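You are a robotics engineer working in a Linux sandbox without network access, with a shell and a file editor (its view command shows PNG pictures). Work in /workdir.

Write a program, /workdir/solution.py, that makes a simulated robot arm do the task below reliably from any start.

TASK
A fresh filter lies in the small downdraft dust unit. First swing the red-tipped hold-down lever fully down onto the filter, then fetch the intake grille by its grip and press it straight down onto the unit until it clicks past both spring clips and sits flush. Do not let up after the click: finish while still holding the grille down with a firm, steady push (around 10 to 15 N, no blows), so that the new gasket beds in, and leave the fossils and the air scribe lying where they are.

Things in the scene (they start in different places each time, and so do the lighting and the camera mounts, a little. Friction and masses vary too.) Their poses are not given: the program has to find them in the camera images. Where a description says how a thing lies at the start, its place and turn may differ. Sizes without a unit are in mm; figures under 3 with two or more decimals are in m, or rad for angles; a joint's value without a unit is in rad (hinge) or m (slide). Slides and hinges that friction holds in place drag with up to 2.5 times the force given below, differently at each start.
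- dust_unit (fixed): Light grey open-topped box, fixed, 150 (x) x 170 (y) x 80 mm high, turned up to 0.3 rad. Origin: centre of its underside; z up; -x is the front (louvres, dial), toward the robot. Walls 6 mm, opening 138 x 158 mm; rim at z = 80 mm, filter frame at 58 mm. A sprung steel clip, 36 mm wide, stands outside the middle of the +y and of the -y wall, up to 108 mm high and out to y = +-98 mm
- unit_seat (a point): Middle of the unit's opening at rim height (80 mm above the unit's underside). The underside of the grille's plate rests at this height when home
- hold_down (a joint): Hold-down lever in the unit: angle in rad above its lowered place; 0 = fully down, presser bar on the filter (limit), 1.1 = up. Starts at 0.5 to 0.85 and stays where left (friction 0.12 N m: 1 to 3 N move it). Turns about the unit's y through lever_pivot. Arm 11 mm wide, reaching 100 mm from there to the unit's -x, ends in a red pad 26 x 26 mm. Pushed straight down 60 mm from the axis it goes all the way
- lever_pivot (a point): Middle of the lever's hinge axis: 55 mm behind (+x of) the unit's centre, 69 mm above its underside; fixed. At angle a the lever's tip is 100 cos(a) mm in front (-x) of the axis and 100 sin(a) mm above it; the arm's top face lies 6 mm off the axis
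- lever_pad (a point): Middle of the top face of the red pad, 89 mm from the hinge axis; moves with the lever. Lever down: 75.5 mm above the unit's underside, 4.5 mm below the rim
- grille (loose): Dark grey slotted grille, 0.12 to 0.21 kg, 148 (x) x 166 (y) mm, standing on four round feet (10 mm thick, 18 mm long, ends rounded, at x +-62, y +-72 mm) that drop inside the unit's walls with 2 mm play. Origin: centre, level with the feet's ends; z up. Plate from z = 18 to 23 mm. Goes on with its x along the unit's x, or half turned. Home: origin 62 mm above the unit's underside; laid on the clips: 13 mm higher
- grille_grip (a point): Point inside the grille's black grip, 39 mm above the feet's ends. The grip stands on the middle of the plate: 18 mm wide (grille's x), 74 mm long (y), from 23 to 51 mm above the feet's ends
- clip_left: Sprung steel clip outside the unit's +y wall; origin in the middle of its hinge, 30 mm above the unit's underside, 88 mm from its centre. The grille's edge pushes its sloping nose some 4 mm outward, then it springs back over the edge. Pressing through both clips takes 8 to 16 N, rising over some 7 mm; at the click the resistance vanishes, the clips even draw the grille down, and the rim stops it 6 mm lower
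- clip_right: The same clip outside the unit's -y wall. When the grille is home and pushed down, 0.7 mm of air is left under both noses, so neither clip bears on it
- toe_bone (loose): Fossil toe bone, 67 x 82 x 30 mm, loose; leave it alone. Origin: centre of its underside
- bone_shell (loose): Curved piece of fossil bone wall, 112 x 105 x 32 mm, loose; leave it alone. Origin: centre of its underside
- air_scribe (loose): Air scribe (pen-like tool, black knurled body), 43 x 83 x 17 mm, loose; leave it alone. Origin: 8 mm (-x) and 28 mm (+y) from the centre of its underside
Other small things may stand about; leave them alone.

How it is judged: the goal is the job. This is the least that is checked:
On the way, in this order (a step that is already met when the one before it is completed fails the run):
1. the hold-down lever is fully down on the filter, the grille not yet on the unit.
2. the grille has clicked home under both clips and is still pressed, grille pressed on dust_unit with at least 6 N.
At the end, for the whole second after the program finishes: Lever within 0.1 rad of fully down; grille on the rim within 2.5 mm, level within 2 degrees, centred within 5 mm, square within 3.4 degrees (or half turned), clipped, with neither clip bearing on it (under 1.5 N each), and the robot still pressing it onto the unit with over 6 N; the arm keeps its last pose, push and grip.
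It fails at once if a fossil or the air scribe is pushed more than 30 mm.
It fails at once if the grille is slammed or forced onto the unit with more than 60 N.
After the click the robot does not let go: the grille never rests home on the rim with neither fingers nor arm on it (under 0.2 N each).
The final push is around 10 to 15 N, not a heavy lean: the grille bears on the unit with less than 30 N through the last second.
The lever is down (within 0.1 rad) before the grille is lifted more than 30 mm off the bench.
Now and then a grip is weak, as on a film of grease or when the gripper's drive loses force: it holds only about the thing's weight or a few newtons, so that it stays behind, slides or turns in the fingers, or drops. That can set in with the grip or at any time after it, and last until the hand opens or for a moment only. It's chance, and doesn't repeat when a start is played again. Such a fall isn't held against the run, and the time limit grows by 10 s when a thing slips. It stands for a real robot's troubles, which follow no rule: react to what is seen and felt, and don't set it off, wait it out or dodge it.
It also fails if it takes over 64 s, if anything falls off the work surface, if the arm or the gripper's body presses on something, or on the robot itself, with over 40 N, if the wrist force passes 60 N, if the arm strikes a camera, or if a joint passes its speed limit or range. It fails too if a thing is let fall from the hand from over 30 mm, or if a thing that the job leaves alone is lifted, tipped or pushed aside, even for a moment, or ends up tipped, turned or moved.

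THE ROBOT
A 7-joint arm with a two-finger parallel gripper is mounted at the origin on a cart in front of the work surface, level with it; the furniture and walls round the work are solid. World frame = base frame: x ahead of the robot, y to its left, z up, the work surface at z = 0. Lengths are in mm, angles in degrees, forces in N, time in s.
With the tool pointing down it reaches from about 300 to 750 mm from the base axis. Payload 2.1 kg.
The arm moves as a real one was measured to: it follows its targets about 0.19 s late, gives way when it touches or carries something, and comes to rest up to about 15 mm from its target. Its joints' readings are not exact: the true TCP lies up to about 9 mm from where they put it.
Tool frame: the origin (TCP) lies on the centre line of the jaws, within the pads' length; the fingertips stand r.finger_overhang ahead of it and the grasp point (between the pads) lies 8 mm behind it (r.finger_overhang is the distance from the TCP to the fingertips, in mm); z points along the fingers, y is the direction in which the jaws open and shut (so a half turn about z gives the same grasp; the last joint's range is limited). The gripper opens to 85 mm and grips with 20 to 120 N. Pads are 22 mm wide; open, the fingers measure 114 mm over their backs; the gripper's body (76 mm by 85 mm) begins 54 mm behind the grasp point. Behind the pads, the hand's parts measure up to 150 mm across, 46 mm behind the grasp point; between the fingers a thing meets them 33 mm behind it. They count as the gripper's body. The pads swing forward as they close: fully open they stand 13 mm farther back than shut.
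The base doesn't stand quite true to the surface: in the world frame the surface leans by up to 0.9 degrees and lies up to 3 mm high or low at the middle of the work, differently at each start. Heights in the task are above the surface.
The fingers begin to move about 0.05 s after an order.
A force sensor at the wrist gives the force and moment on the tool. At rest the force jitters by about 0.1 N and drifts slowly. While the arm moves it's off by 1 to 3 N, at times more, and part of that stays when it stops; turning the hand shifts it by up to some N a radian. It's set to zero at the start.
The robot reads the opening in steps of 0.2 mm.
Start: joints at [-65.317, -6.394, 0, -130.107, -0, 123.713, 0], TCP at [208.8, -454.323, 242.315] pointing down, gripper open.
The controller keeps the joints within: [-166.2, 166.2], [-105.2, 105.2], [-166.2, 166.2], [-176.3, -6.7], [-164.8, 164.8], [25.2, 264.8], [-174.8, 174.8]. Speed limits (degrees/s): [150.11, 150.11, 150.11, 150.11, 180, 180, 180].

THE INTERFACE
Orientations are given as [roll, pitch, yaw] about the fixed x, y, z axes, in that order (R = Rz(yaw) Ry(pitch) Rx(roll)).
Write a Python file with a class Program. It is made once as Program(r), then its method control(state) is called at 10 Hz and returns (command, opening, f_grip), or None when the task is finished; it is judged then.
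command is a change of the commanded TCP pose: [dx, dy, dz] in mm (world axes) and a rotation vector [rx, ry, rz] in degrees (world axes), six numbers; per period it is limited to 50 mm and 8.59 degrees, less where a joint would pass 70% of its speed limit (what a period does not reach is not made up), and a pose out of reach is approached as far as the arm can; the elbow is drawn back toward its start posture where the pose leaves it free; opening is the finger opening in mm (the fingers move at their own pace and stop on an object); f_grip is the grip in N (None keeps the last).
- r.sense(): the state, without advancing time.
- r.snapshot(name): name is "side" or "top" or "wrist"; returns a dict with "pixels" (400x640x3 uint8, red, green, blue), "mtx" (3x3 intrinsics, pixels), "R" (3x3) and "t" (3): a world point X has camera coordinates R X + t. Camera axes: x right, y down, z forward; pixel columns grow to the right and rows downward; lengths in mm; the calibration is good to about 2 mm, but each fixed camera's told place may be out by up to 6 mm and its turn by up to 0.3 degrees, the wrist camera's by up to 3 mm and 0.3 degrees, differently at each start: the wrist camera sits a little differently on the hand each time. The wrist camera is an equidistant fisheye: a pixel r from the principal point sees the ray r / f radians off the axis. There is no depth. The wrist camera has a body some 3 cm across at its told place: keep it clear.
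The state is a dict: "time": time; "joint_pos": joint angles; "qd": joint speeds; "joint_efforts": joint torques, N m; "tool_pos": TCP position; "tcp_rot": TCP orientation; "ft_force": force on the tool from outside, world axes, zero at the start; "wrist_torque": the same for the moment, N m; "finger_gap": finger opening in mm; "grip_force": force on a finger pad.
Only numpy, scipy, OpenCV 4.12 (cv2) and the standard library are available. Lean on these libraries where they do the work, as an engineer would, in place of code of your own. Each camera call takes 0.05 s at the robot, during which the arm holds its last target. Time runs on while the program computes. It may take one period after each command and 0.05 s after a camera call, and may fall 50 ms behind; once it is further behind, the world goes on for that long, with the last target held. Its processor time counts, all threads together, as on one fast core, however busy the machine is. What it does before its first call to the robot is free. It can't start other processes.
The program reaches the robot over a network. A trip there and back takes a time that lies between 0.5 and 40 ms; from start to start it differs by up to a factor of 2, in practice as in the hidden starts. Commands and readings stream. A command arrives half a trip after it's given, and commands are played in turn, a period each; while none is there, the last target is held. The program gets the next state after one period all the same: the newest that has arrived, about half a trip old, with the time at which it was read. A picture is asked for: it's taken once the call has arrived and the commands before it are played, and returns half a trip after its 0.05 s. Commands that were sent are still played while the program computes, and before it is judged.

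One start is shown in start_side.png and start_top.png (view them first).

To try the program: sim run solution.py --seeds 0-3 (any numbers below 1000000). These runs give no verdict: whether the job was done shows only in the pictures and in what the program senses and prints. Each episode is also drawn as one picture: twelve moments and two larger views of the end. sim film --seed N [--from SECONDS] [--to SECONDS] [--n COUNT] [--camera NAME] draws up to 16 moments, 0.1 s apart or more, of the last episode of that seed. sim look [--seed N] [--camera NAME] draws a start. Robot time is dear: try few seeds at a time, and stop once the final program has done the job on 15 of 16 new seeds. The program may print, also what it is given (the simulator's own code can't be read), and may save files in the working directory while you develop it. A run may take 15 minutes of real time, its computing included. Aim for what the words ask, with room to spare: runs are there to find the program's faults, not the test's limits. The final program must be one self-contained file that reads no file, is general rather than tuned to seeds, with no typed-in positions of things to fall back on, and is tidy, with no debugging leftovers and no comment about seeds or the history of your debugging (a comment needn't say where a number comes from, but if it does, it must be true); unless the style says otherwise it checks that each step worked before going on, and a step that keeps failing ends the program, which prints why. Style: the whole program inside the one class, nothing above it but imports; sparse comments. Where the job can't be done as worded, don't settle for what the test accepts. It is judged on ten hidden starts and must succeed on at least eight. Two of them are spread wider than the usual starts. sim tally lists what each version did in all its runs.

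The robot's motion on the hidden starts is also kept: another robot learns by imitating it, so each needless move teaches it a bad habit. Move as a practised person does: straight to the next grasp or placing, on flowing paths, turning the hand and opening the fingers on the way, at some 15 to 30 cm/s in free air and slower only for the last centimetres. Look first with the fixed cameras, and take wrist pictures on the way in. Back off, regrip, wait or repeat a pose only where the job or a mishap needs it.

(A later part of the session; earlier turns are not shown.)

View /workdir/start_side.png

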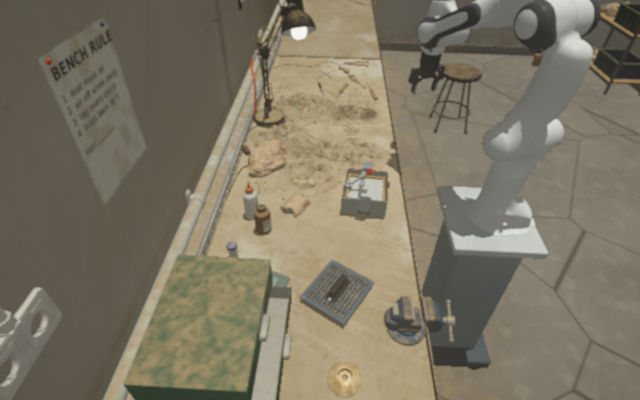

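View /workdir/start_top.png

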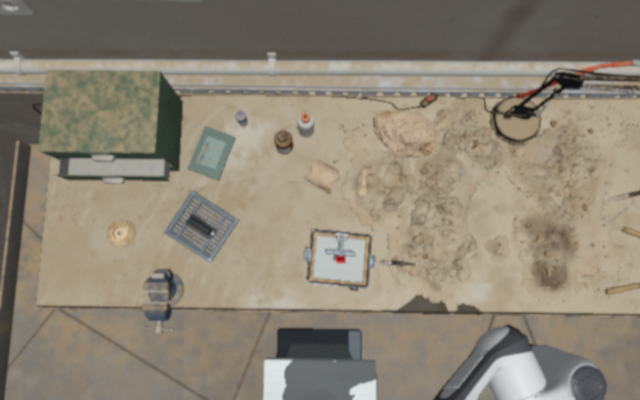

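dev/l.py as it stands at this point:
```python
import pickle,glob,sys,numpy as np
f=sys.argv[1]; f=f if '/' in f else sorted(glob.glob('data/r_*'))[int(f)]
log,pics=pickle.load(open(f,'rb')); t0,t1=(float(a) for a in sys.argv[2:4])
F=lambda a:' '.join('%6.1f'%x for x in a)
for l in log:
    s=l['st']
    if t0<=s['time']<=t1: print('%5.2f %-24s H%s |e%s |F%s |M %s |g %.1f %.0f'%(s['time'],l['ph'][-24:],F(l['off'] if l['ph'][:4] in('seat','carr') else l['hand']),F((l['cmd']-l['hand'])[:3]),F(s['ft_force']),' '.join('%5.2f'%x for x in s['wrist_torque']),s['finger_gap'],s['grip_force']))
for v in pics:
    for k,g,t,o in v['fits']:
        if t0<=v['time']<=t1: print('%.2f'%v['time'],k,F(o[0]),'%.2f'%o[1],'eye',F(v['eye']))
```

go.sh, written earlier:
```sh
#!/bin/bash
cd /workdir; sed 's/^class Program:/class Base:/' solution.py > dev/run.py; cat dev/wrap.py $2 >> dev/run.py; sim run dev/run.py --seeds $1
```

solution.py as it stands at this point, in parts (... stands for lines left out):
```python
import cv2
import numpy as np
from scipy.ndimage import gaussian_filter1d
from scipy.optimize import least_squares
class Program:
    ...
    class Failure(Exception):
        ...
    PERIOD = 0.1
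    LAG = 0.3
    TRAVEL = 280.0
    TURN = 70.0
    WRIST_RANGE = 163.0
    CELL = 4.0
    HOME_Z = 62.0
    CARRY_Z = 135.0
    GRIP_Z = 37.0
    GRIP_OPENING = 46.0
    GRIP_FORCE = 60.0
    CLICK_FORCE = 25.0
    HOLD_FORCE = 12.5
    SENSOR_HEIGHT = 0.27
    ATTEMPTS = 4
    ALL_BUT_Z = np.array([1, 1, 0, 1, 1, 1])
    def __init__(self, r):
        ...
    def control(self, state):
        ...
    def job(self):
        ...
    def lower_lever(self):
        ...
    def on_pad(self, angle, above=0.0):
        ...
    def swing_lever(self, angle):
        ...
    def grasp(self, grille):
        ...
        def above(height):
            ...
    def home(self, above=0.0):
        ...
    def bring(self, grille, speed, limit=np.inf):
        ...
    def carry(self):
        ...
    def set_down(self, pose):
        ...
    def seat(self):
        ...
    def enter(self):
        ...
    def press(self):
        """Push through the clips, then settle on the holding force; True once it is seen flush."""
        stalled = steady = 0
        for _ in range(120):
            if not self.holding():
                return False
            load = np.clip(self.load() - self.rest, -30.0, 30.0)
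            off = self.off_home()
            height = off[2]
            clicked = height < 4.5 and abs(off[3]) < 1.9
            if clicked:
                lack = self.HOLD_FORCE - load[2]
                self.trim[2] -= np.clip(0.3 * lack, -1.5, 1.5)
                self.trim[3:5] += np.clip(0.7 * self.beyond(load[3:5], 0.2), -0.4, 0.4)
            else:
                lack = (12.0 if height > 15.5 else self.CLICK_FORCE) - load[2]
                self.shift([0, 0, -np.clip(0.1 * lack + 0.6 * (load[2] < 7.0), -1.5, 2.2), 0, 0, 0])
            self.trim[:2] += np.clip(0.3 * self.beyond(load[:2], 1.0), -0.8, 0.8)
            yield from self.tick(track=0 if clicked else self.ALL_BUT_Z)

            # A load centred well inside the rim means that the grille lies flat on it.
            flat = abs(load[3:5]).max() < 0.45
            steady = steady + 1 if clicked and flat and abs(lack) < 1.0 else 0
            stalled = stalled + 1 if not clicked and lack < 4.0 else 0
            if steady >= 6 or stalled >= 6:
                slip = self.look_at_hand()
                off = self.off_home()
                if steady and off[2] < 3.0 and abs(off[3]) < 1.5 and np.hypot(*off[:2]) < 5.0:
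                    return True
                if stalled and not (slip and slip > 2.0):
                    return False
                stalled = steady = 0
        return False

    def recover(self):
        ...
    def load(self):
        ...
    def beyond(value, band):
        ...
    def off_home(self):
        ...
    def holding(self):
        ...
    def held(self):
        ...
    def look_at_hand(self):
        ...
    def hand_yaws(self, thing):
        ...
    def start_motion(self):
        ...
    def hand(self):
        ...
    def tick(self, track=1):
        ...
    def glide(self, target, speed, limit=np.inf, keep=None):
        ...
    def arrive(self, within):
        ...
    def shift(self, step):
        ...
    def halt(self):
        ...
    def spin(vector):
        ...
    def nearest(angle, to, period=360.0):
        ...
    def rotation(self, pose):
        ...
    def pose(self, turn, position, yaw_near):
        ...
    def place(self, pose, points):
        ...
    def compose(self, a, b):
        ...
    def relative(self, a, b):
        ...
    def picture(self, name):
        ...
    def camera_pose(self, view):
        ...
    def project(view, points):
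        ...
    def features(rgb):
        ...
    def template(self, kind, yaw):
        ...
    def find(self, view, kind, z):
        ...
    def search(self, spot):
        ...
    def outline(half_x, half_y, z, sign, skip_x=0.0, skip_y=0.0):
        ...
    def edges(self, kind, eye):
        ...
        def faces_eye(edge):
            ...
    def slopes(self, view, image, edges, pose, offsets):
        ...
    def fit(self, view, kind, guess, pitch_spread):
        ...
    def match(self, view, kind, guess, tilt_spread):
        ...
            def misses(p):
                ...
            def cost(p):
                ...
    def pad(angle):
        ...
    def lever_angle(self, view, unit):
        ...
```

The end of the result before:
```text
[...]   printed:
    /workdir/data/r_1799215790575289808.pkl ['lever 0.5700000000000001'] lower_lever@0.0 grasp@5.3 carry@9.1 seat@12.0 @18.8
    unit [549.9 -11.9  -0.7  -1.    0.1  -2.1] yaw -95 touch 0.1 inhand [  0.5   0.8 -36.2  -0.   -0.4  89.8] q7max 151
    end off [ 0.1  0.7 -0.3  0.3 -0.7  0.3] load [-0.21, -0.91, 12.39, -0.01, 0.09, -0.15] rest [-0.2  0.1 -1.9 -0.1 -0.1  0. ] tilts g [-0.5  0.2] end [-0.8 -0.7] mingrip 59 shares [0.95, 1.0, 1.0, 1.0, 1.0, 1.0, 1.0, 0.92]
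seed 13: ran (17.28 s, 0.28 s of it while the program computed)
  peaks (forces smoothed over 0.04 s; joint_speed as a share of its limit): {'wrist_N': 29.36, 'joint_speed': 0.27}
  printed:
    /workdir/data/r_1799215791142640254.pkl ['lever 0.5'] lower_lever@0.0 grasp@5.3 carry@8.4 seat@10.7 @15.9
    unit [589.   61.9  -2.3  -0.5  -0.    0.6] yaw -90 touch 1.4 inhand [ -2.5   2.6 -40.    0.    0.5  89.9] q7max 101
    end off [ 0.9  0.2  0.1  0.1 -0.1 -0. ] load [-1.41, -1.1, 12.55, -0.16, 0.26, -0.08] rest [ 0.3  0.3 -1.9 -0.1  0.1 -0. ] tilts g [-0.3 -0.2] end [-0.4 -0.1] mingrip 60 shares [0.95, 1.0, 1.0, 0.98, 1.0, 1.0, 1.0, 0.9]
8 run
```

```bash
cd /workdir; python3 dev/l.py data/r_1799215790575289808.pkl 11.5 19; python3 dev/l.py data/r_1799215791142640254.pkl 7.6 16
```

```text
11.51 carry/bring/glide        H   8.1  128.6   73.6   -1.0    0.6   -4.5 |e  -6.2  -62.5   11.8 |F  -0.4   -0.4   -2.0 |M -0.02 -0.09  0.01 |g 17.0 61
11.61 carry/bring/glide        H   7.9  104.9   74.5   -0.9    0.6   -3.7 |e  -5.5  -62.2   10.6 |F  -0.5    0.5   -0.7 |M -0.02 -0.08  0.00 |g 17.0 61
11.71 carry/bring/glide        H   7.7   81.1   75.1   -0.8    0.7   -2.9 |e  -4.7  -56.1    7.1 |F  -0.1    1.3   -1.6 |M -0.03 -0.09  0.00 |g 17.0 61
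11.81 carry/bring/glide        H   7.5   57.5   75.2   -0.7    0.7   -2.1 |e  -3.8  -44.3    1.6 |F  -0.5    0.4   -2.6 |M -0.06 -0.08  0.01 |g 17.0 61
11.91 carry/bring/glide        H   7.2   35.5   74.5   -0.5    0.7   -1.4 |e  -2.9  -28.3   -5.2 |F   0.2    0.4   -2.2 |M -0.13 -0.09  0.02 |g 17.0 61
12.01 seat/enter/bring/glide   H   7.6   18.6   72.1    0.1    0.6   -0.9 |e  -2.0  -10.8  -11.9 |F   1.0   -2.1   -1.5 |M -0.16 -0.12  0.02 |g 17.0 61
12.16 seat/enter/bring/glide   H   5.3    4.5   66.1    0.3    0.6   -0.3 |e   0.6    3.1  -14.6 |F   0.3   -1.0   -1.6 |M -0.17 -0.07  0.01 |g 17.0 61
12.26 seat/enter               H   3.5    2.8   62.0    0.4    0.5   -0.1 |e   2.2    4.7  -18.6 |F  -0.5   -0.5   -1.1 |M -0.08 -0.07  0.00 |g 17.0 61
12.36 seat/enter               H   2.2    3.3   56.3    0.3    0.4   -0.0 |e   3.3    4.0  -18.7 |F   0.5   -0.2   -2.0 |M -0.05 -0.06  0.00 |g 17.0 61
12.46 seat/enter               H   1.3    4.1   48.8    0.3    0.3    0.1 |e   4.1    2.9  -15.3 |F  -0.3    0.5   -2.3 |M -0.03 -0.08  0.01 |g 17.0 61
12.56 seat/enter               H   0.6    4.8   40.7    0.2    0.4    0.2 |e   4.6    1.6   -9.7 |F   0.1    0.9   -2.4 |M -0.03 -0.09 -0.00 |g 17.0 61
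12.66 seat/enter               H   0.2    5.3   33.7    0.1    0.4    0.3 |e   4.9    0.1   -5.2 |F  -0.6    0.3   -2.2 |M -0.02 -0.08  0.00 |g 17.0 61
12.76 seat/enter               H   0.2    5.4   28.8    0.1    0.4    0.3 |e   4.7   -1.1   -0.3 |F  -0.4    0.5   -1.9 |M -0.01 -0.09  0.00 |g 17.0 61
12.86 seat/enter               H   0.5    4.8   25.9    0.0    0.4    0.2 |e   4.3   -1.5    2.6 |F  -0.2    0.0   -1.8 |M -0.01 -0.08  0.00 |g 17.0 61
12.96 seat/enter               H   0.8    3.7   24.5    0.1    0.3    0.1 |e   3.9   -1.2    4.0 |F  -0.2    0.2   -2.3 |M -0.03 -0.07  0.00 |g 17.0 61
13.06 seat/enter               H   1.0    2.5   24.2    0.1    0.2   -0.0 |e   3.4   -0.4    4.3 |F   0.0    0.2   -2.0 |M -0.04 -0.07  0.00 |g 17.0 61
13.16 seat/enter               H   1.4    1.5   24.1    0.1    0.1   -0.2 |e   2.9    0.3    1.8 |F  -0.2    0.1   -1.9 |M -0.05 -0.07  0.01 |g 17.0 61
13.26 seat/enter               H   1.5    0.9   24.0    0.2    0.1   -0.2 |e   2.4    0.8   -0.5 |F  -0.2    0.1   -1.8 |M -0.05 -0.07  0.01 |g 17.0 61
13.36 seat/enter               H   1.4    0.6   23.4    0.2   -0.0   -0.2 |e   2.2    1.0   -2.5 |F   0.2    0.5   -1.9 |M -0.04 -0.08  0.01 |g 17.0 61
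13.46 seat/enter               H   0.8    0.7   22.2    0.2   -0.1   -0.2 |e   2.7    1.0   -3.8 |F  -0.2    0.1   -2.1 |M -0.04 -0.08  0.01 |g 17.0 61
13.56 seat/press               H  -0.0    0.9   20.4    0.3   -0.1   -0.2 |e   3.6    0.7   -3.7 |F  -0.2   -0.2   -1.6 |M -0.03 -0.06  0.00 |g 17.0 61
13.66 seat/press               H  -0.7    1.1   18.1    0.3   -0.1   -0.2 |e   4.4    0.3   -3.3 |F  -0.7   -0.1   -2.1 |M -0.04 -0.05  0.01 |g 17.0 61
13.76 seat/press               H  -0.4    0.4   16.7    0.3   -0.2   -0.2 |e   4.3    1.1   -3.6 |F   0.2   -0.5   -1.5 |M -0.09 -0.09  0.00 |g 17.0 62
13.86 seat/press               H  -0.4   -0.2   15.2    0.3   -0.2   -0.2 |e   4.5    1.6   -4.3 |F  -0.5   -1.8    0.5 |M -0.50 -0.01 -0.03 |g 17.0 62
13.96 seat/press               H  -0.2   -1.1   13.7    0.3   -0.2   -0.3 |e   4.4    2.7   -5.0 |F  -0.1   -1.4   -0.4 |M -0.40 -0.05 -0.01 |g 17.0 62
14.06 seat/press               H   0.2   -1.0   12.9    0.3   -0.2   -0.2 |e   4.0    2.8   -6.4 |F  -0.4   -1.7    0.9 |M -0.52  0.05  0.03 |g 17.0 62
14.16 seat/press               H   0.5   -0.9   12.6    0.3   -0.3   -0.2 |e   3.7    2.9   -8.3 |F  -0.7   -1.0    2.3 |M -0.33  0.09  0.01 |g 17.0 62
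14.26 seat/press               H   0.8   -0.6   12.1    0.3   -0.3   -0.2 |e   3.2    2.8  -10.0 |F  -0.7   -1.3    2.9 |M -0.33  0.08  0.01 |g 17.0 62
14.36 seat/press               H   1.3   -0.3   11.5    0.4   -0.4   -0.2 |e   2.6    2.5  -11.6 |F  -0.9   -1.7    3.8 |M -0.33  0.09  0.01 |g 17.0 62
14.46 seat/press               H   1.6   -0.0   10.9    0.4   -0.4   -0.1 |e   2.0    2.2  -12.8 |F  -1.1   -1.5    5.2 |M -0.35  0.20  0.03 |g 17.0 62
14.56 seat/press               H   1.6   -0.1   10.4    0.3   -0.4   -0.1 |e   1.8    2.3  -14.0 |F  -1.2   -1.4    5.9 |M -0.34  0.24 -0.03 |g 17.0 63
14.66 seat/press               H   1.6   -0.2    9.9    0.3   -0.4   -0.0 |e   1.4    2.4  -15.2 |F  -1.6   -1.2    6.6 |M -0.35  0.26 -0.07 |g 17.0 63
14.76 seat/press               H   1.5   -0.2    9.4    0.2   -0.4    0.0 |e   1.1    2.5  -16.2 |F  -1.5   -1.4    7.3 |M -0.35  0.28 -0.11 |g 17.0 63
14.86 seat/press               H   1.5   -0.3    8.9    0.2   -0.4    0.1 |e   0.7    2.6  -17.2 |F  -1.8   -1.4    8.3 |M -0.37  0.31 -0.14 |g 17.0 63
14.96 seat/press               H   1.4   -0.4    8.5    0.2   -0.4    0.2 |e   0.3    2.7  -18.3 |F  -1.9   -1.5    8.7 |M -0.36  0.33 -0.17 |g 17.0 63
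15.06 seat/press               H   1.4   -0.4    8.2    0.1   -0.4    0.2 |e  -0.1    2.8  -19.3 |F  -1.9   -1.4    9.3 |M -0.37  0.35 -0.19 |g 17.0 63
15.16 seat/press               H   1.3   -0.5    7.8    0.1   -0.3    0.3 |e  -0.6    2.9  -20.3 |F  -2.1   -1.2    9.9 |M -0.38  0.36 -0.20 |g 17.0 63
15.26 seat/press               H   1.2   -0.5    7.3    0.1   -0.3    0.3 |e  -0.8    3.1  -21.2 |F  -1.6   -1.2    9.1 |M -0.42  0.29 -0.19 |g 17.0 63
15.36 seat/press               H   0.4   -0.6    4.3    0.0   -0.1    0.4 |e  -0.0    3.1  -19.7 |F   1.1   -1.3   -3.8 |M -0.49 -0.33 -0.03 |g 17.0 61
15.46 seat/press               H  -0.6   -0.2    0.3   -0.1   -0.0    0.6 |e   0.9    2.7  -17.2 |F  -0.1   -0.5    2.4 |M -0.22 -0.11 -0.04 |g 17.0 62
15.56 seat/press               H  -0.5    0.1   -0.3   -0.1   -0.0    0.6 |e   0.0    2.4  -16.3 |F  -5.0   -0.8   11.4 |M -0.37  0.47 -0.11 |g 17.0 64
15.66 seat/press               H  -0.5    0.1   -0.3   -0.0   -0.1    0.6 |e  -0.8    2.4  -15.8 |F  -6.1   -1.0   12.3 |M -0.39  0.65 -0.08 |g 17.0 64
15.76 seat/press               H  -0.2    0.1   -0.4   -0.0   -0.2    0.6 |e  -1.8    2.4  -14.9 |F  -6.6   -0.8   13.3 |M -0.37  0.85 -0.06 |g 17.0 64
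15.86 seat/press               H  -0.0    0.1   -0.4   -0.0   -0.3    0.6 |e  -2.7    2.3  -14.1 |F  -6.0   -0.8   13.3 |M -0.34  0.94 -0.10 |g 17.0 64
15.96 seat/press               H   0.1    0.2   -0.4    0.0   -0.6    0.6 |e  -3.5    2.3  -13.3 |F  -4.3   -0.9   13.1 |M -0.30  0.92 -0.11 |g 17.0 64
16.06 seat/press               H   0.3    0.2   -0.4    0.0   -0.9    0.6 |e  -3.9    2.2  -12.8 |F  -2.7   -1.0   12.4 |M -0.21  0.90 -0.11 |g 17.0 64
16.16 seat/press               H   0.3    0.3   -0.4    0.0   -1.0    0.6 |e  -4.1    2.2  -12.4 |F  -1.8   -0.9   11.9 |M -0.14  0.85 -0.11 |g 17.0 64
16.26 seat/press               H   0.3    0.3   -0.4    0.1   -1.0    0.6 |e  -4.3    2.2  -12.1 |F  -1.6   -0.9   11.7 |M -0.15  0.82 -0.10 |g 17.0 64
16.36 seat/press               H   0.3    0.3   -0.4    0.1   -1.0    0.6 |e  -4.4    2.2  -11.8 |F  -1.6   -1.0   11.6 |M -0.17  0.81 -0.08 |g 17.0 64
16.46 seat/press               H   0.3    0.3   -0.4    0.1   -1.0    0.6 |e  -4.5    2.1  -11.5 |F  -1.6   -0.9   11.5 |M -0.16  0.80 -0.10 |g 17.0 64
16.56 seat/press               H   0.3    0.3   -0.4    0.1   -1.0    0.6 |e  -4.6    2.1  -11.1 |F  -1.6   -1.0   11.6 |M -0.18  0.80 -0.12 |g 17.0 64
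16.66 seat/press               H   0.3    0.3   -0.4    0.1   -1.0    0.6 |e  -4.7    2.1  -10.9 |F  -1.5   -1.0   11.5 |M -0.17  0.78 -0.13 |g 17.0 64
16.76 seat/press               H   0.3    0.3   -0.4    0.1   -1.0    0.6 |e  -4.8    2.0  -10.6 |F  -1.5   -1.0   11.5 |M -0.18  0.79 -0.12 |g 17.0 64
16.86 seat/press               H   0.3    0.3   -0.4    0.1   -1.0    0.6 |e  -5.0    2.0  -10.3 |F  -1.6   -1.0   11.5 |M -0.18  0.78 -0.11 |g 17.0 64
16.96 seat/press               H   0.3    0.3   -0.4    0.1   -1.0    0.6 |e  -5.0    2.0  -10.0 |F  -1.5   -1.0   11.4 |M -0.20  0.78 -0.13 |g 17.0 64
17.06 seat/press               H   0.3    0.3   -0.4    0.1   -1.0    0.6 |e  -5.1    1.9   -9.8 |F  -1.5   -0.9   11.5 |M -0.19  0.78 -0.14 |g 17.0 64
17.16 seat/press               H   0.3    0.3   -0.4    0.1   -1.0    0.6 |e  -5.1    1.9   -9.6 |F  -1.2   -1.0   11.2 |M -0.20  0.65 -0.13 |g 17.0 64
17.26 seat/press               H   0.3    0.3   -0.4    0.1   -0.9    0.6 |e  -5.1    1.9   -9.9 |F  -0.1   -1.0    9.5 |M -0.20  0.34 -0.13 |g 17.0 63
17.36 seat/press               H   0.3    0.3   -0.3    0.1   -0.9    0.6 |e  -5.1    1.8  -10.8 |F   0.8   -1.1    7.6 |M -0.23  0.05 -0.13 |g 17.0 63
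17.46 seat/press               H   0.2    0.3   -0.3    0.1   -0.9    0.6 |e  -4.8    1.8  -12.0 |F   1.6   -0.9    6.5 |M -0.23 -0.18 -0.14 |g 17.0 63
17.56 seat/press               H   0.2    0.3   -0.3    0.1   -0.9    0.6 |e  -4.6    1.8  -13.1 |F   1.6   -0.8    7.0 |M -0.24 -0.18 -0.13 |g 17.0 63
17.66 seat/press               H   0.2    0.3   -0.4    0.1   -0.9    0.6 |e  -4.5    1.8  -14.0 |F   1.0   -0.9    7.7 |M -0.26 -0.12 -0.14 |g 17.0 63
17.76 seat/press               H   0.1    0.3   -0.4    0.1   -0.8    0.6 |e  -4.5    1.8  -14.6 |F   0.3   -1.0    8.4 |M -0.31 -0.07 -0.14 |g 17.0 63
17.86 seat/press               H   0.1    0.3   -0.4    0.1   -0.7    0.6 |e  -4.5    1.8  -15.1 |F   0.0   -0.9    8.9 |M -0.32 -0.03 -0.14 |g 17.0 63
17.96 seat/press               H   0.1    0.3   -0.4    0.1   -0.7    0.6 |e  -4.5    1.8  -15.5 |F  -0.0   -0.8    9.2 |M -0.31 -0.02 -0.15 |g 17.0 63
18.06 seat/press               H   0.1    0.3   -0.4    0.1   -0.7    0.6 |e  -4.5    1.8  -15.9 |F  -0.2   -0.8    9.4 |M -0.30 -0.01 -0.14 |g 17.0 63
18.16 seat/press               H   0.1    0.3   -0.4    0.1   -0.7    0.6 |e  -4.5    1.8  -16.1 |F  -0.3   -0.8    9.7 |M -0.30  0.03 -0.15 |g 17.0 63
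18.26 seat/press               H   0.1    0.3   -0.4    0.1   -0.7    0.6 |e  -4.5    1.7  -16.3 |F  -0.3   -0.9   10.1 |M -0.29  0.03 -0.14 |g 17.0 63
18.36 seat/press               H   0.1    0.3   -0.4    0.1   -0.7    0.6 |e  -4.5    1.7  -16.4 |F  -0.4   -0.9   10.0 |M -0.30  0.05 -0.15 |g 17.0 63
18.46 seat/press               H   0.1    0.3   -0.4    0.1   -0.7    0.6 |e  -4.5    1.7  -16.6 |F  -0.4   -0.9   10.1 |M -0.31  0.05 -0.14 |g 17.0 63
18.56 seat/press               H   0.1    0.3   -0.4    0.1   -0.7    0.6 |e  -4.5    1.7  -16.7 |F  -0.4   -0.9   10.2 |M -0.30  0.06 -0.15 |g 17.0 63
18.66 seat/press               H   0.1    0.3   -0.4    0.1   -0.7    0.6 |e  -4.5    1.7  -16.8 |F  -0.4   -0.8   10.4 |M -0.30  0.08 -0.15 |g 17.0 63
18.76                          H 548.9   -9.4   97.1   -0.4   -0.7  -91.6 |e  -4.5    1.7  -16.8 |F  -0.4   -0.8   10.5 |M -0.30  0.07 -0.15 |g 17.0 63
12.01 grille  558.4    8.7  133.0   -0.9    0.7   -3.0 1.00 eye  568.3   85.0  300.1
18.76 grille  550.1  -10.1   60.9   -0.8   -0.7   -1.8 0.92 eye  554.1   66.3  227.9
 7.64 grasp                    H 469.5  261.4   53.4    0.2    0.3  -61.1 |e   2.3    2.5  -12.0 |F  -0.2   -0.3    0.2 |M  0.01 -0.03 -0.00 |g 46.0 0
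 7.74 grasp                    H 469.1  261.9   48.5    0.0    0.2  -60.8 |e   2.4    2.1   -8.6 |F   0.4    0.2    0.1 |M  0.02 -0.02 -0.01 |g 46.0 0
 7.84 grasp                    H 468.7  262.3   44.6   -0.1    0.1  -60.5 |e   2.8    1.5   -5.0 |F   0.4    0.5   -0.0 |M  0.02 -0.02 -0.00 |g 46.0 0
 7.94 grasp                    H 468.5  262.6   41.8   -0.1    0.0  -60.4 |e   2.9    1.1   -2.5 |F   0.3   -0.2   -0.1 |M  0.03 -0.02 -0.01 |g 46.0 0
 8.04 grasp                    H 468.5  262.6   40.3   -0.2   -0.1  -60.4 |e   2.8    1.0   -1.4 |F   0.1   -0.1    0.1 |M  0.03 -0.01  0.00 |g 46.0 0
 8.14 grasp                    H 468.8  262.3   39.8   -0.3   -0.2  -60.3 |e   2.5    1.3   -0.9 |F   0.2    0.0    0.1 |M  0.02 -0.01 -0.00 |g 46.0 0
 8.24 grasp                    H 469.2  261.9   39.7   -0.4   -0.2  -60.3 |e   2.1    1.7   -0.8 |F   0.1    0.1   -0.1 |M  0.03 -0.02  0.00 |g 41.2 0
 8.34 grasp                    H 469.5  261.6   39.6   -0.5   -0.3  -60.3 |e   1.8    2.0   -0.7 |F  -1.9   -0.6    1.8 |M -0.34  0.64 -0.04 |g 26.5 1
 8.44 carry/bring/glide        H-115.9  203.7  -58.1    0.7   -0.0   29.0 |e   1.3    2.3    2.4 |F   0.3    0.2    2.9 |M -0.02  0.17  0.00 |g 16.8 61
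 8.60 carry/bring/glide        H-115.7  203.6  -58.2    0.6   -0.1   29.1 |e   1.3    2.2    8.6 |F  -0.6   -0.2    4.5 |M -0.01  0.37 -0.08 |g 16.8 61
 8.70 carry/bring/glide        H-115.7  203.6  -58.1    0.5   -0.1   29.1 |e   1.5    2.1   18.2 |F  -0.2    0.0    2.5 |M  0.15  0.28 -0.07 |g 16.8 61
 8.80 carry/bring/glide        H-115.5  203.6  -57.8    0.5   -0.2   29.1 |e   1.8    1.9   31.3 |F  -0.4    0.3   -0.6 |M  0.16  0.21 -0.01 |g 16.8 60
 8.90 carry/bring/glide        H-114.6  203.9  -56.4    0.5   -0.3   29.1 |e   1.3    1.6   45.4 |F  -0.5   -0.1   -2.4 |M  0.03  0.03 -0.01 |g 16.8 60
 9.00 carry/bring/glide        H-112.2  204.7  -51.5    0.7   -0.8   28.9 |e  -0.6    0.7   57.9 |F  -0.2    0.3   -2.5 |M  0.05 -0.00 -0.02 |g 16.8 60
 9.10 carry/bring/glide        H-110.4  204.9  -41.6    0.7   -1.0   28.7 |e  -2.1    0.4   67.3 |F  -0.4   -0.9   -2.7 |M  0.03 -0.00 -0.01 |g 16.8 60
 9.20 carry/bring/glide        H-109.3  204.7  -26.7    0.6   -1.2   28.4 |e  -3.1    0.4   73.5 |F   0.1    0.2   -3.4 |M  0.02  0.03 -0.01 |g 16.8 60
 9.30 carry/bring/glide        H-108.2  204.6   -8.1    0.7   -1.2   28.4 |e  -1.1   -4.7   70.5 |F  -0.3    0.1   -2.8 |M  0.03  0.03 -0.01 |g 16.8 60
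 9.46 carry/bring/glide        H-107.1  204.2   24.8    0.6   -1.5   28.4 |e   3.8  -14.7   48.1 |F   0.7    0.4   -0.1 |M  0.07  0.02 -0.00 |g 16.8 60
 9.56 carry/bring/glide        H-106.9  202.5   41.1    0.5   -1.7   28.2 |e  12.5  -28.1   37.1 |F  -0.2    0.9   -1.5 |M  0.11  0.08 -0.00 |g 16.8 60
 9.66 carry/bring/glide        H-105.2  197.1   53.9    0.4   -1.7   27.5 |e  22.5  -42.9   24.4 |F  -0.8    1.1   -1.9 |M  0.12  0.11 -0.01 |g 16.8 60
 9.76 carry/bring/glide        H-100.3  187.0   63.5    0.3   -1.8   26.2 |e  29.3  -53.1   14.9 |F  -0.4    1.6   -0.3 |M  0.13  0.10  0.00 |g 16.8 60
 9.86 carry/bring/glide        H -92.3  172.0   68.9    0.2   -1.8   24.2 |e  32.9  -58.3    9.6 |F  -0.6    0.7   -0.3 |M  0.13  0.10  0.00 |g 16.8 60
 9.96 carry/bring/glide        H -82.2  151.9   70.7    0.1   -1.8   21.8 |e  34.4  -58.4    7.8 |F  -0.0    0.2   -0.9 |M  0.10  0.04 -0.02 |g 16.8 60
10.06 carry/bring/glide        H -71.9  128.9   71.8    0.0   -1.9   19.0 |e  35.6  -55.7    6.7 |F  -1.0    1.3   -1.6 |M  0.04  0.04 -0.02 |g 16.8 60
10.16 carry/bring/glide        H -61.4  106.2   72.7   -0.1   -1.9   16.3 |e  36.6  -53.2    5.9 |F   1.7    0.3   -3.1 |M  0.01  0.04 -0.00 |g 16.8 60
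10.26 carry/bring/glide        H -50.8   84.9   73.2   -0.1   -1.8   13.7 |e  37.6  -52.1    5.3 |F   0.6    0.7   -1.2 |M  0.01  0.03 -0.01 |g 16.8 60
10.36 carry/bring/glide        H -40.0   64.6   73.4   -0.2   -1.8   11.0 |e  35.5  -47.0    2.6 |F  -0.1   -0.8   -0.6 |M  0.03  0.04 -0.01 |g 16.8 60
10.46 carry/bring/glide        H -29.2   44.9   73.4   -0.2   -1.8    8.3 |e  30.4  -37.5   -2.2 |F   0.1   -0.6   -0.9 |M  0.02  0.02 -0.01 |g 16.8 60
10.56 carry/bring/glide        H -18.9   26.3   72.8   -0.3   -1.8    5.7 |e  22.9  -24.2   -8.7 |F  -0.3   -0.1   -0.2 |M -0.02 -0.02 -0.01 |g 16.8 60
10.66 seat/enter/bring/glide   H -10.1   10.9   70.6   -0.8   -1.8    3.7 |e  14.2   -9.3  -15.1 |F  -0.6   -1.3   -1.1 |M -0.06 -0.06 -0.01 |g 16.8 60
10.82 seat/enter/bring/glide   H  -3.6   -2.8   61.9   -0.9   -1.3    1.7 |e   7.3    4.2  -14.5 |F   0.7   -0.4   -2.2 |M -0.06 -0.06 -0.00 |g 16.8 60
10.93 seat/enter               H  -3.6   -4.1   56.0   -1.0   -0.8    1.3 |e   7.0    5.5  -16.8 |F   0.1    0.2   -0.9 |M  0.02 -0.05 -0.01 |g 16.8 60
11.03 seat/enter               H  -5.4   -4.0   49.6   -1.0   -0.2    1.2 |e   8.6    5.6  -16.2 |F  -0.2    1.1   -2.3 |M  0.04 -0.00 -0.01 |g 16.8 60
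11.12 seat/enter               H  -5.9   -3.8   43.0   -1.0    0.0    1.1 |e   9.4    5.6  -13.7 |F   0.0    0.0   -1.7 |M  0.04 -0.03  0.00 |g 16.8 60
11.22 seat/enter               H  -5.4   -3.3   36.0   -0.9    0.1    1.0 |e   9.7    5.6   -6.8 |F   0.9    0.5   -2.1 |M  0.03 -0.03 -0.01 |g 16.8 60
11.32 seat/enter               H  -4.9   -2.6   29.7   -0.9    0.2    0.9 |e  10.1    5.5   -0.4 |F   0.5    0.4   -1.9 |M  0.05 -0.05 -0.02 |g 16.8 60
11.43 seat/enter               H  -4.7   -2.0   25.1   -0.8    0.3    0.9 |e  10.8    5.3    4.1 |F   0.6    0.0   -1.9 |M  0.05 -0.05 -0.00 |g 16.8 60
11.53 seat/enter               H  -4.5   -1.5   23.2   -0.7    0.3    0.7 |e  11.6    5.2    6.0 |F  -0.0    0.6   -2.2 |M  0.04 -0.04 -0.01 |g 16.8 60
11.62 seat/enter               H  -3.9   -1.1   23.4   -0.5    0.2    0.5 |e  11.9    5.1    5.9 |F   0.2    0.2   -2.4 |M  0.03 -0.04 -0.01 |g 16.8 60
11.72 seat/enter               H  -2.8   -0.8   24.2   -0.3    0.1    0.4 |e  11.5    5.0    5.1 |F   0.1    0.3   -1.9 |M  0.02 -0.04 -0.00 |g 16.8 60
11.82 seat/enter               H  -1.8   -0.5   25.0   -0.2    0.0    0.2 |e  11.0    5.0    1.8 |F   0.3    0.3   -2.1 |M  0.02 -0.04 -0.00 |g 16.8 60
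11.93 seat/enter               H  -1.2   -0.4   25.5   -0.1   -0.1    0.1 |e  10.6    4.9   -1.1 |F   0.4    0.1   -1.8 |M  0.01 -0.05 -0.02 |g 16.8 60
12.03 seat/enter               H  -0.7   -0.2   25.3    0.0   -0.1    0.0 |e  10.4    4.9   -3.4 |F   0.3    0.2   -2.0 |M  0.00 -0.03 -0.01 |g 16.8 60
12.12 seat/enter               H  -0.5   -0.0   23.8    0.1   -0.1   -0.0 |e  10.2    4.8   -4.5 |F   0.4    0.4   -1.7 |M -0.00 -0.03 -0.00 |g 16.8 60
12.22 seat/press               H  -0.3    0.1   21.3    0.1   -0.1   -0.1 |e  10.1    4.7   -3.8 |F   0.3    0.4   -1.5 |M  0.02 -0.03 -0.00 |g 16.8 60
12.32 seat/press               H  -0.2    0.3   18.4    0.1   -0.0   -0.1 |e  10.1    4.5   -2.6 |F   0.1    0.5   -1.7 |M  0.00 -0.04 -0.00 |g 16.8 60
12.43 seat/press               H   0.1   -0.4   16.1    0.1   -0.0   -0.1 |e   9.7    5.4   -2.1 |F   0.2   -0.3   -1.4 |M -0.14 -0.04  0.01 |g 16.8 60
12.53 seat/press               H   0.4   -1.2   14.5    0.1   -0.0   -0.2 |e   9.3    6.1   -2.6 |F   0.3   -1.7   -0.0 |M -0.43  0.01  0.04 |g 16.8 60
12.62 seat/press               H   0.7   -1.4   13.7    0.1   -0.0   -0.3 |e   8.9    6.6   -4.1 |F  -0.2   -1.4    0.3 |M -0.47  0.12  0.07 |g 16.8 60
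12.72 seat/press               H   0.8   -1.4   13.6    0.2   -0.0   -0.3 |e   8.7    6.7   -6.1 |F  -0.5   -1.2    1.1 |M -0.38  0.21  0.09 |g 16.8 60
12.82 seat/press               H   1.0   -1.2   13.3    0.2   -0.1   -0.3 |e   8.2    6.8   -8.1 |F  -0.2   -1.1    2.0 |M -0.32  0.19  0.08 |g 16.8 60
12.93 seat/press               H   1.6   -0.8   12.8    0.2   -0.2   -0.3 |e   7.4    6.6   -9.7 |F  -0.4   -1.3    3.2 |M -0.32  0.20  0.07 |g 16.8 61
13.03 seat/press               H   2.1   -0.5   12.2    0.3   -0.3   -0.2 |e   6.6    6.2  -11.3 |F  -0.7   -1.6    4.3 |M -0.35  0.25  0.07 |g 16.8 61
13.12 seat/press               H   2.3   -0.2   11.7    0.3   -0.3   -0.2 |e   5.8    5.8  -12.6 |F  -0.8   -1.8    5.3 |M -0.40  0.35  0.09 |g 16.8 61
13.22 seat/press               H   2.4   -0.2   11.3    0.3   -0.3   -0.2 |e   5.2    5.5  -13.9 |F  -1.2   -1.7    5.9 |M -0.38  0.40  0.12 |g 16.8 61
13.32 seat/press               H   2.4   -0.1   10.8    0.3   -0.3   -0.2 |e   4.5    5.2  -15.1 |F  -1.2   -1.9    6.7 |M -0.40  0.43  0.14 |g 16.8 61
13.43 seat/press               H   2.3   -0.0   10.3    0.3   -0.3   -0.2 |e   3.9    4.9  -16.2 |F  -1.3   -2.0    7.1 |M -0.39  0.46  0.15 |g 16.8 61
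13.53 seat/press               H   2.3    0.0    9.9    0.3   -0.3   -0.2 |e   3.2    4.6  -17.3 |F  -1.4   -2.0    7.8 |M -0.40  0.48  0.15 |g 16.8 61
13.62 seat/press               H   2.3    0.1    9.5    0.3   -0.3   -0.2 |e   2.5    4.2  -18.4 |F  -1.4   -2.0    8.2 |M -0.39  0.50  0.17 |g 16.8 61
13.72 seat/press               H   2.3    0.1    9.1    0.4   -0.2   -0.2 |e   1.9    4.0  -19.4 |F  -1.4   -1.8    9.3 |M -0.38  0.54  0.16 |g 16.8 61
13.82 seat/press               H   2.3    0.1    8.8    0.4   -0.2   -0.2 |e   1.2    3.6  -20.4 |F  -1.6   -2.1    9.8 |M -0.37  0.55  0.17 |g 16.8 62
13.93 seat/press               H   2.2    0.1    8.4    0.4   -0.2   -0.2 |e   0.4    3.3  -21.3 |F  -1.8   -1.9    9.9 |M -0.34  0.53  0.19 |g 16.8 62
14.03 seat/press               H   2.2    0.0    7.4    0.4   -0.2   -0.2 |e  -0.1    3.0  -21.9 |F  -0.9   -2.6    7.6 |M -0.13  0.35  0.17 |g 16.8 61
14.12 seat/press               H   0.3   -0.9    1.6    0.3    0.1   -0.2 |e   1.5    3.7  -17.6 |F  -0.2   -1.4   -0.4 |M -0.32 -0.01 -0.01 |g 16.8 60
14.22 seat/press               H   1.0   -0.0    0.3    0.2   -0.0   -0.0 |e   0.5    2.8  -17.8 |F  -2.1   -0.3    2.4 |M -0.24  0.73 -0.01 |g 16.8 60
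14.32 seat/press               H   1.1    0.0    0.2    0.2   -0.1    0.0 |e  -0.2    2.6  -17.2 |F  -2.6   -1.1   12.2 |M -0.52  0.99 -0.07 |g 16.8 62
14.43 seat/press               H   1.1    0.0    0.2    0.2   -0.1    0.0 |e  -0.6    2.5  -16.8 |F  -2.3   -1.2   11.9 |M -0.51  0.93 -0.08 |g 16.8 62
14.53 seat/press               H   1.1    0.0    0.2    0.2   -0.1    0.0 |e  -1.2    2.4  -16.4 |F  -2.4   -1.0   12.0 |M -0.50  0.95 -0.09 |g 16.8 62
14.62 seat/press               H   1.1    0.0    0.2    0.2   -0.1    0.0 |e  -1.7    2.3  -15.9 |F  -2.4   -1.0   12.2 |M -0.50  0.97 -0.08 |g 16.8 62
14.72 seat/press               H   1.1    0.0    0.2    0.2   -0.1    0.0 |e  -2.3    2.2  -15.3 |F  -2.6   -1.1   12.5 |M -0.49  0.99 -0.07 |g 16.8 62
14.82 seat/press               H   1.1    0.0    0.2    0.2   -0.1    0.0 |e  -2.9    2.1  -14.7 |F  -2.7   -0.9   12.6 |M -0.49  1.02 -0.08 |g 16.8 62
14.93 seat/press               H   1.1    0.0    0.2    0.2   -0.1    0.0 |e  -3.5    2.0  -14.0 |F  -2.7   -1.1   12.7 |M -0.49  1.01 -0.08 |g 16.8 62
15.03 seat/press               H   1.1    0.1    0.2    0.2   -0.1    0.0 |e  -4.0    1.9  -13.5 |F  -2.7   -1.1   12.4 |M -0.49  0.98 -0.09 |g 16.8 62
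15.12 seat/press               H   1.1    0.0    0.2    0.2   -0.1    0.0 |e  -4.6    1.8  -13.1 |F  -2.4   -0.9   12.0 |M -0.48  0.94 -0.08 |g 16.8 62
15.22 seat/press               H   1.1    0.1    0.2    0.2   -0.1    0.0 |e  -5.0    1.8  -12.8 |F  -2.2   -0.9   11.7 |M -0.47  0.89 -0.08 |g 16.8 62
15.32 seat/press               H   1.1    0.1    0.2    0.2   -0.1    0.0 |e  -5.4    1.7  -12.5 |F  -1.9   -0.9   11.3 |M -0.46  0.80 -0.08 |g 16.8 62
15.43 seat/press               H   1.1    0.1    0.2    0.2   -0.1    0.0 |e  -5.6    1.7  -12.4 |F  -1.5   -0.9   11.0 |M -0.45  0.74 -0.08 |g 16.8 62
15.53 seat/press               H   1.1    0.1    0.2    0.2   -0.1    0.0 |e  -5.8    1.6  -12.3 |F  -1.4   -0.8   10.8 |M -0.44  0.67 -0.09 |g 16.8 62
15.62 seat/press               H   1.1    0.1    0.2    0.2   -0.1    0.0 |e  -6.0    1.6  -12.3 |F  -1.3   -0.9   10.8 |M -0.45  0.66 -0.08 |g 16.8 62
15.72 seat/press               H   1.1    0.1    0.2    0.2   -0.1    0.0 |e  -6.2    1.6  -12.2 |F  -1.2   -0.8   10.8 |M -0.44  0.62 -0.07 |g 16.8 62
15.82 seat/press               H   1.1    0.1    0.2    0.2   -0.1    0.0 |e  -6.3    1.6  -12.1 |F  -1.2   -0.7   10.7 |M -0.45  0.61 -0.08 |g 16.8 62
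15.93                          H 587.4   60.8   99.9   -0.9   -0.1  -89.3 |e  -6.3    1.6  -12.1 |F  -1.1   -0.8   10.6 |M -0.44  0.61 -0.08 |g 16.8 62
8.44 grille  471.0  264.3   -0.3    0.1   -0.0   29.6 1.00 eye  435.5  330.1  169.7
9.30 grille  478.7  265.8   51.3    0.1   -1.2   29.0 1.00 eye  440.1  332.2  220.6
10.66 grille  579.4   72.8  129.9   -1.3   -1.8    4.2 1.00 eye  570.5  151.1  298.2
15.93 grille  590.0   62.7   59.8   -0.4   -0.1    0.6 0.90 eye  590.9  137.9  229.8
```

```bash
cd /workdir; python3 - <<'E'
exec(open('dev/ed.py').read())
rep("np.clip(0.3 * lack, -1.5, 1.5)","np.clip(0.35 * self.beyond(lack, 0.4), -1.5, 1.5)")
rep("0.7 * self.beyond(load[3:5], 0.2)","0.9 * self.beyond(load[3:5], 0.35)")
rep("self.beyond(load[:2], 1.0)","self.beyond(load[:2], 3.0 if clicked else 1.0)")
rep(".max() < 0.45",".max() < 0.55")
rep("abs(lack) < 1.0 else","abs(lack) < 1.2 else")
save()
E
mk(){ cat > dev/$1.py <<E
_c=Program.control
def control(s,st):
    o=_c(s,st)
    l=s.log[-1]; off=l['off']; d=np.hypot(*off[:2])
    if not hasattr(s,'n') and l['ph'][:4] in('carr','seat') and ($2): s.n=$3; s.ev.append('inject %.1f'%st['time'])
    if o is not None and getattr(s,'n',0)>0: s.n-=1; return o[0],$4,o[2]
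    return o
Program.control=control
E
}
mk fa "off[2]>-58" 4 20.5; mk fb "d<200" 2 21; mk fc "d<130" 2 21; mk fd "d<30" 2 21
cat > dev/fe.py <<'E'
_g=Program.grasp
def grasp(s,g):
    s.unit[0]+=7; return _g(s,g)
Program.grasp=grasp
E
dev/go.sh 7 dev/fa.py; dev/go.sh 6 dev/fb.py; dev/go.sh 10 dev/fc.py; dev/go.sh 9 dev/fd.py; dev/go.sh 8 dev/fe.py
```

```text
seed 7: ran (22.17 s, 0.17 s of it while the program computed)
  peaks (forces smoothed over 0.04 s; joint_speed as a share of its limit): {'wrist_N': 26.93, 'joint_speed': 0.28}
  printed:
    /workdir/data/r_1799215872919369821.pkl ['lever 0.56', 'inject 8.5'] lower_lever@0.0 grasp@5.2 carry@8.5 recover@11.4 grasp@11.8 carry@14.0 seat@16.4 @20.8
    unit [516.6  53.6  -1.4  -0.1  -0.   -0.3] yaw -90 touch 1.4 inhand [ -1.3   1.  -38.6   0.    0.1  90.3] q7max 99
    end off [-0.1  0.  -0.5  0.2 -0.1 -0.1] load [-2.81, -1.68, 12.99, -0.26, -0.3, -0.05] rest [ 0.1 -0.2 -1.3  0.1 -0.  -0. ] tilts g [-0.5 -1.1] end [ 0.1 -0.1] mingrip 0 shares [0.96, 1.0, 1.0, 1.0, 1.0, 1.0, 1.0, 1.0, 1.0, 1.0, 1.0, 1.0, 0.88]
seed 7 drawn, picture: /workdir/pics/film_21_7.png
1 run
seed 6: ran (25.02 s, 1.96 s of it while the program computed)
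  peaks (forces smoothed over 0.04 s; joint_speed as a share of its limit): {'wrist_N': 21.47, 'joint_speed': 0.53}
  printed:
    /workdir/data/r_1799215917622625788.pkl ['lever 0.84', 'inject 10.4'] lower_lever@0.0 grasp@5.4 carry@8.7 recover@10.8 grasp@13.8 carry@17.6 seat@19.3 @23.7
    unit [507.8  -0.9   1.5  -0.6  -0.1   4.7] yaw -85 touch 0.6 inhand [  3.    1.8 -34.9   0.    0.3  90.6] q7max 153
    end off [0.9 0.6 0.3 0.2 0.3 0. ] load [-3.95, -1.54, 13.51, 0.28, 0.13, 0.14] rest [ 0.2  0.3 -1.3 -0.   0.  -0. ] tilts g [-26.1  14.2] end [-0.4  0.3] mingrip 0 shares [0.97, 1.0, 1.0, 1.0, 1.0, 1.0, 0.0, 0.0, 0.0, 0.0, 0.0, 0.0, 0.0, 0.0, 0.0, 0.64, 0.57, 0.0, 0.52, 0.62, 0.0, 0.57, 0.98, 0.0]
seed 6 drawn, picture: /workdir/pics/film_22_6.png
1 run
seed 10: ran (22.23 s, 0.8 s of it while the program computed)
  peaks (forces smoothed over 0.04 s; joint_speed as a share of its limit): {'wrist_N': 23.89, 'joint_speed': 0.29}
  printed:
    /workdir/data/r_1799215958977304117.pkl ['lever 0.66', 'inject 10.6'] lower_lever@0.0 grasp@5.1 carry@8.6 recover@11.0 grasp@12.4 carry@15.6 seat@16.7 @20.9
    unit [538.2 -16.5  -4.   -0.2   0.   -3.1] yaw -95 touch 4.9 inhand [ -0.1  -1.2 -40.7   0.   -0.1  90.4] q7max 130
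    end off [-0.2  0.3  0.3  0.1 -0.   0.1] load [-1.96, -0.91, 12.2, 0.17, 0.31, 0.27] rest [-0.2  0.2 -1.8 -0.1 -0.1  0. ] tilts g [10.5 -1. ] end [-0.1 -0. ] mingrip 0 shares [0.93, 0.98, 1.0, 1.0, 1.0, 1.0, 0.0, 0.0, 0.0, 0.61, 0.43, 0.56, 0.57, 0.58, 0.43, 0.69, 0.97, 0.97, 0.99, 0.97, 0.97, 1.0, 1.0, 1.0]
seed 10 drawn, picture: /workdir/pics/film_23_10.png
1 run
seed 9: ran (24.26 s, 1.39 s of it while the program computed)
  peaks (forces smoothed over 0.04 s; joint_speed as a share of its limit): {'wrist_N': 27.12, 'joint_speed': 0.23}
  printed:
    /workdir/data/r_1799216013061101348.pkl ['lever 0.7399999999999999', 'inject 11.0'] lower_lever@0.0 grasp@5.7 carry@8.8 seat@11.0 recover@11.5 grasp@12.9 seat@16.8 @22.9
    unit [529.9  64.6  -3.4  -0.8  -0.3  18.5] yaw -70 touch 1.9 inhand [ -3.    2.2 -38.   -0.    2.8  90. ] q7max 102
    end off [ 2.2  1.2  0.2  0.3  0.6 -0. ] load [0.38, -2.51, 13.01, 0.22, 0.1, 0.04] rest [-2.9 -1.9  3.7  0.3 -0.2 -0.1] tilts g [-3.6 -0.5] end [-0.7  0.4] mingrip 0 shares [0.98, 1.0, 1.0, 1.0, 1.0, 1.0, 1.0, 0.0, 0.7, 0.7, 0.54, 0.49, 0.6, 0.0, 0.5, 0.82, 0.52, 0.0, 0.58, 0.51, 0.52, 0.9, 0.9, 0.9]
seed 9 drawn, picture: /workdir/pics/film_24_9.png
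1 run
seed 8: ran (21.12 s, 0.28 s of it while the program computed)
  peaks (forces smoothed over 0.04 s; joint_speed as a share of its limit): {'wrist_N': 26.01, 'joint_speed': 0.23}
  printed:
    /workdir/data/r_1799216053653026330.pkl ['lever 0.79'] lower_lever@0.0 grasp@5.4 carry@8.5 seat@10.7 @19.8
    unit [461.4  53.   -2.6  -0.5  -0.2  18.7] yaw -70 touch 2.1 inhand [ -4.2   0.1 -37.2   0.    0.7  90. ] q7max 95
    end off [-1.3  3.1  0.   0.   0.2 -0. ] load [-4.25, 0.52, 12.01, 0.47, -0.04, 0.16] rest [-0.1  0.3 -1.2 -0.1 -0.1  0. ] tilts g [-0.2 -0.1] end [-0.5  0. ] mingrip 60 shares [0.88, 0.91, 1.0, 1.0, 1.0, 1.0, 1.0, 1.0, 1.0, 0.96]
seed 8 drawn, picture: /workdir/pics/film_25_8.png
1 run
```

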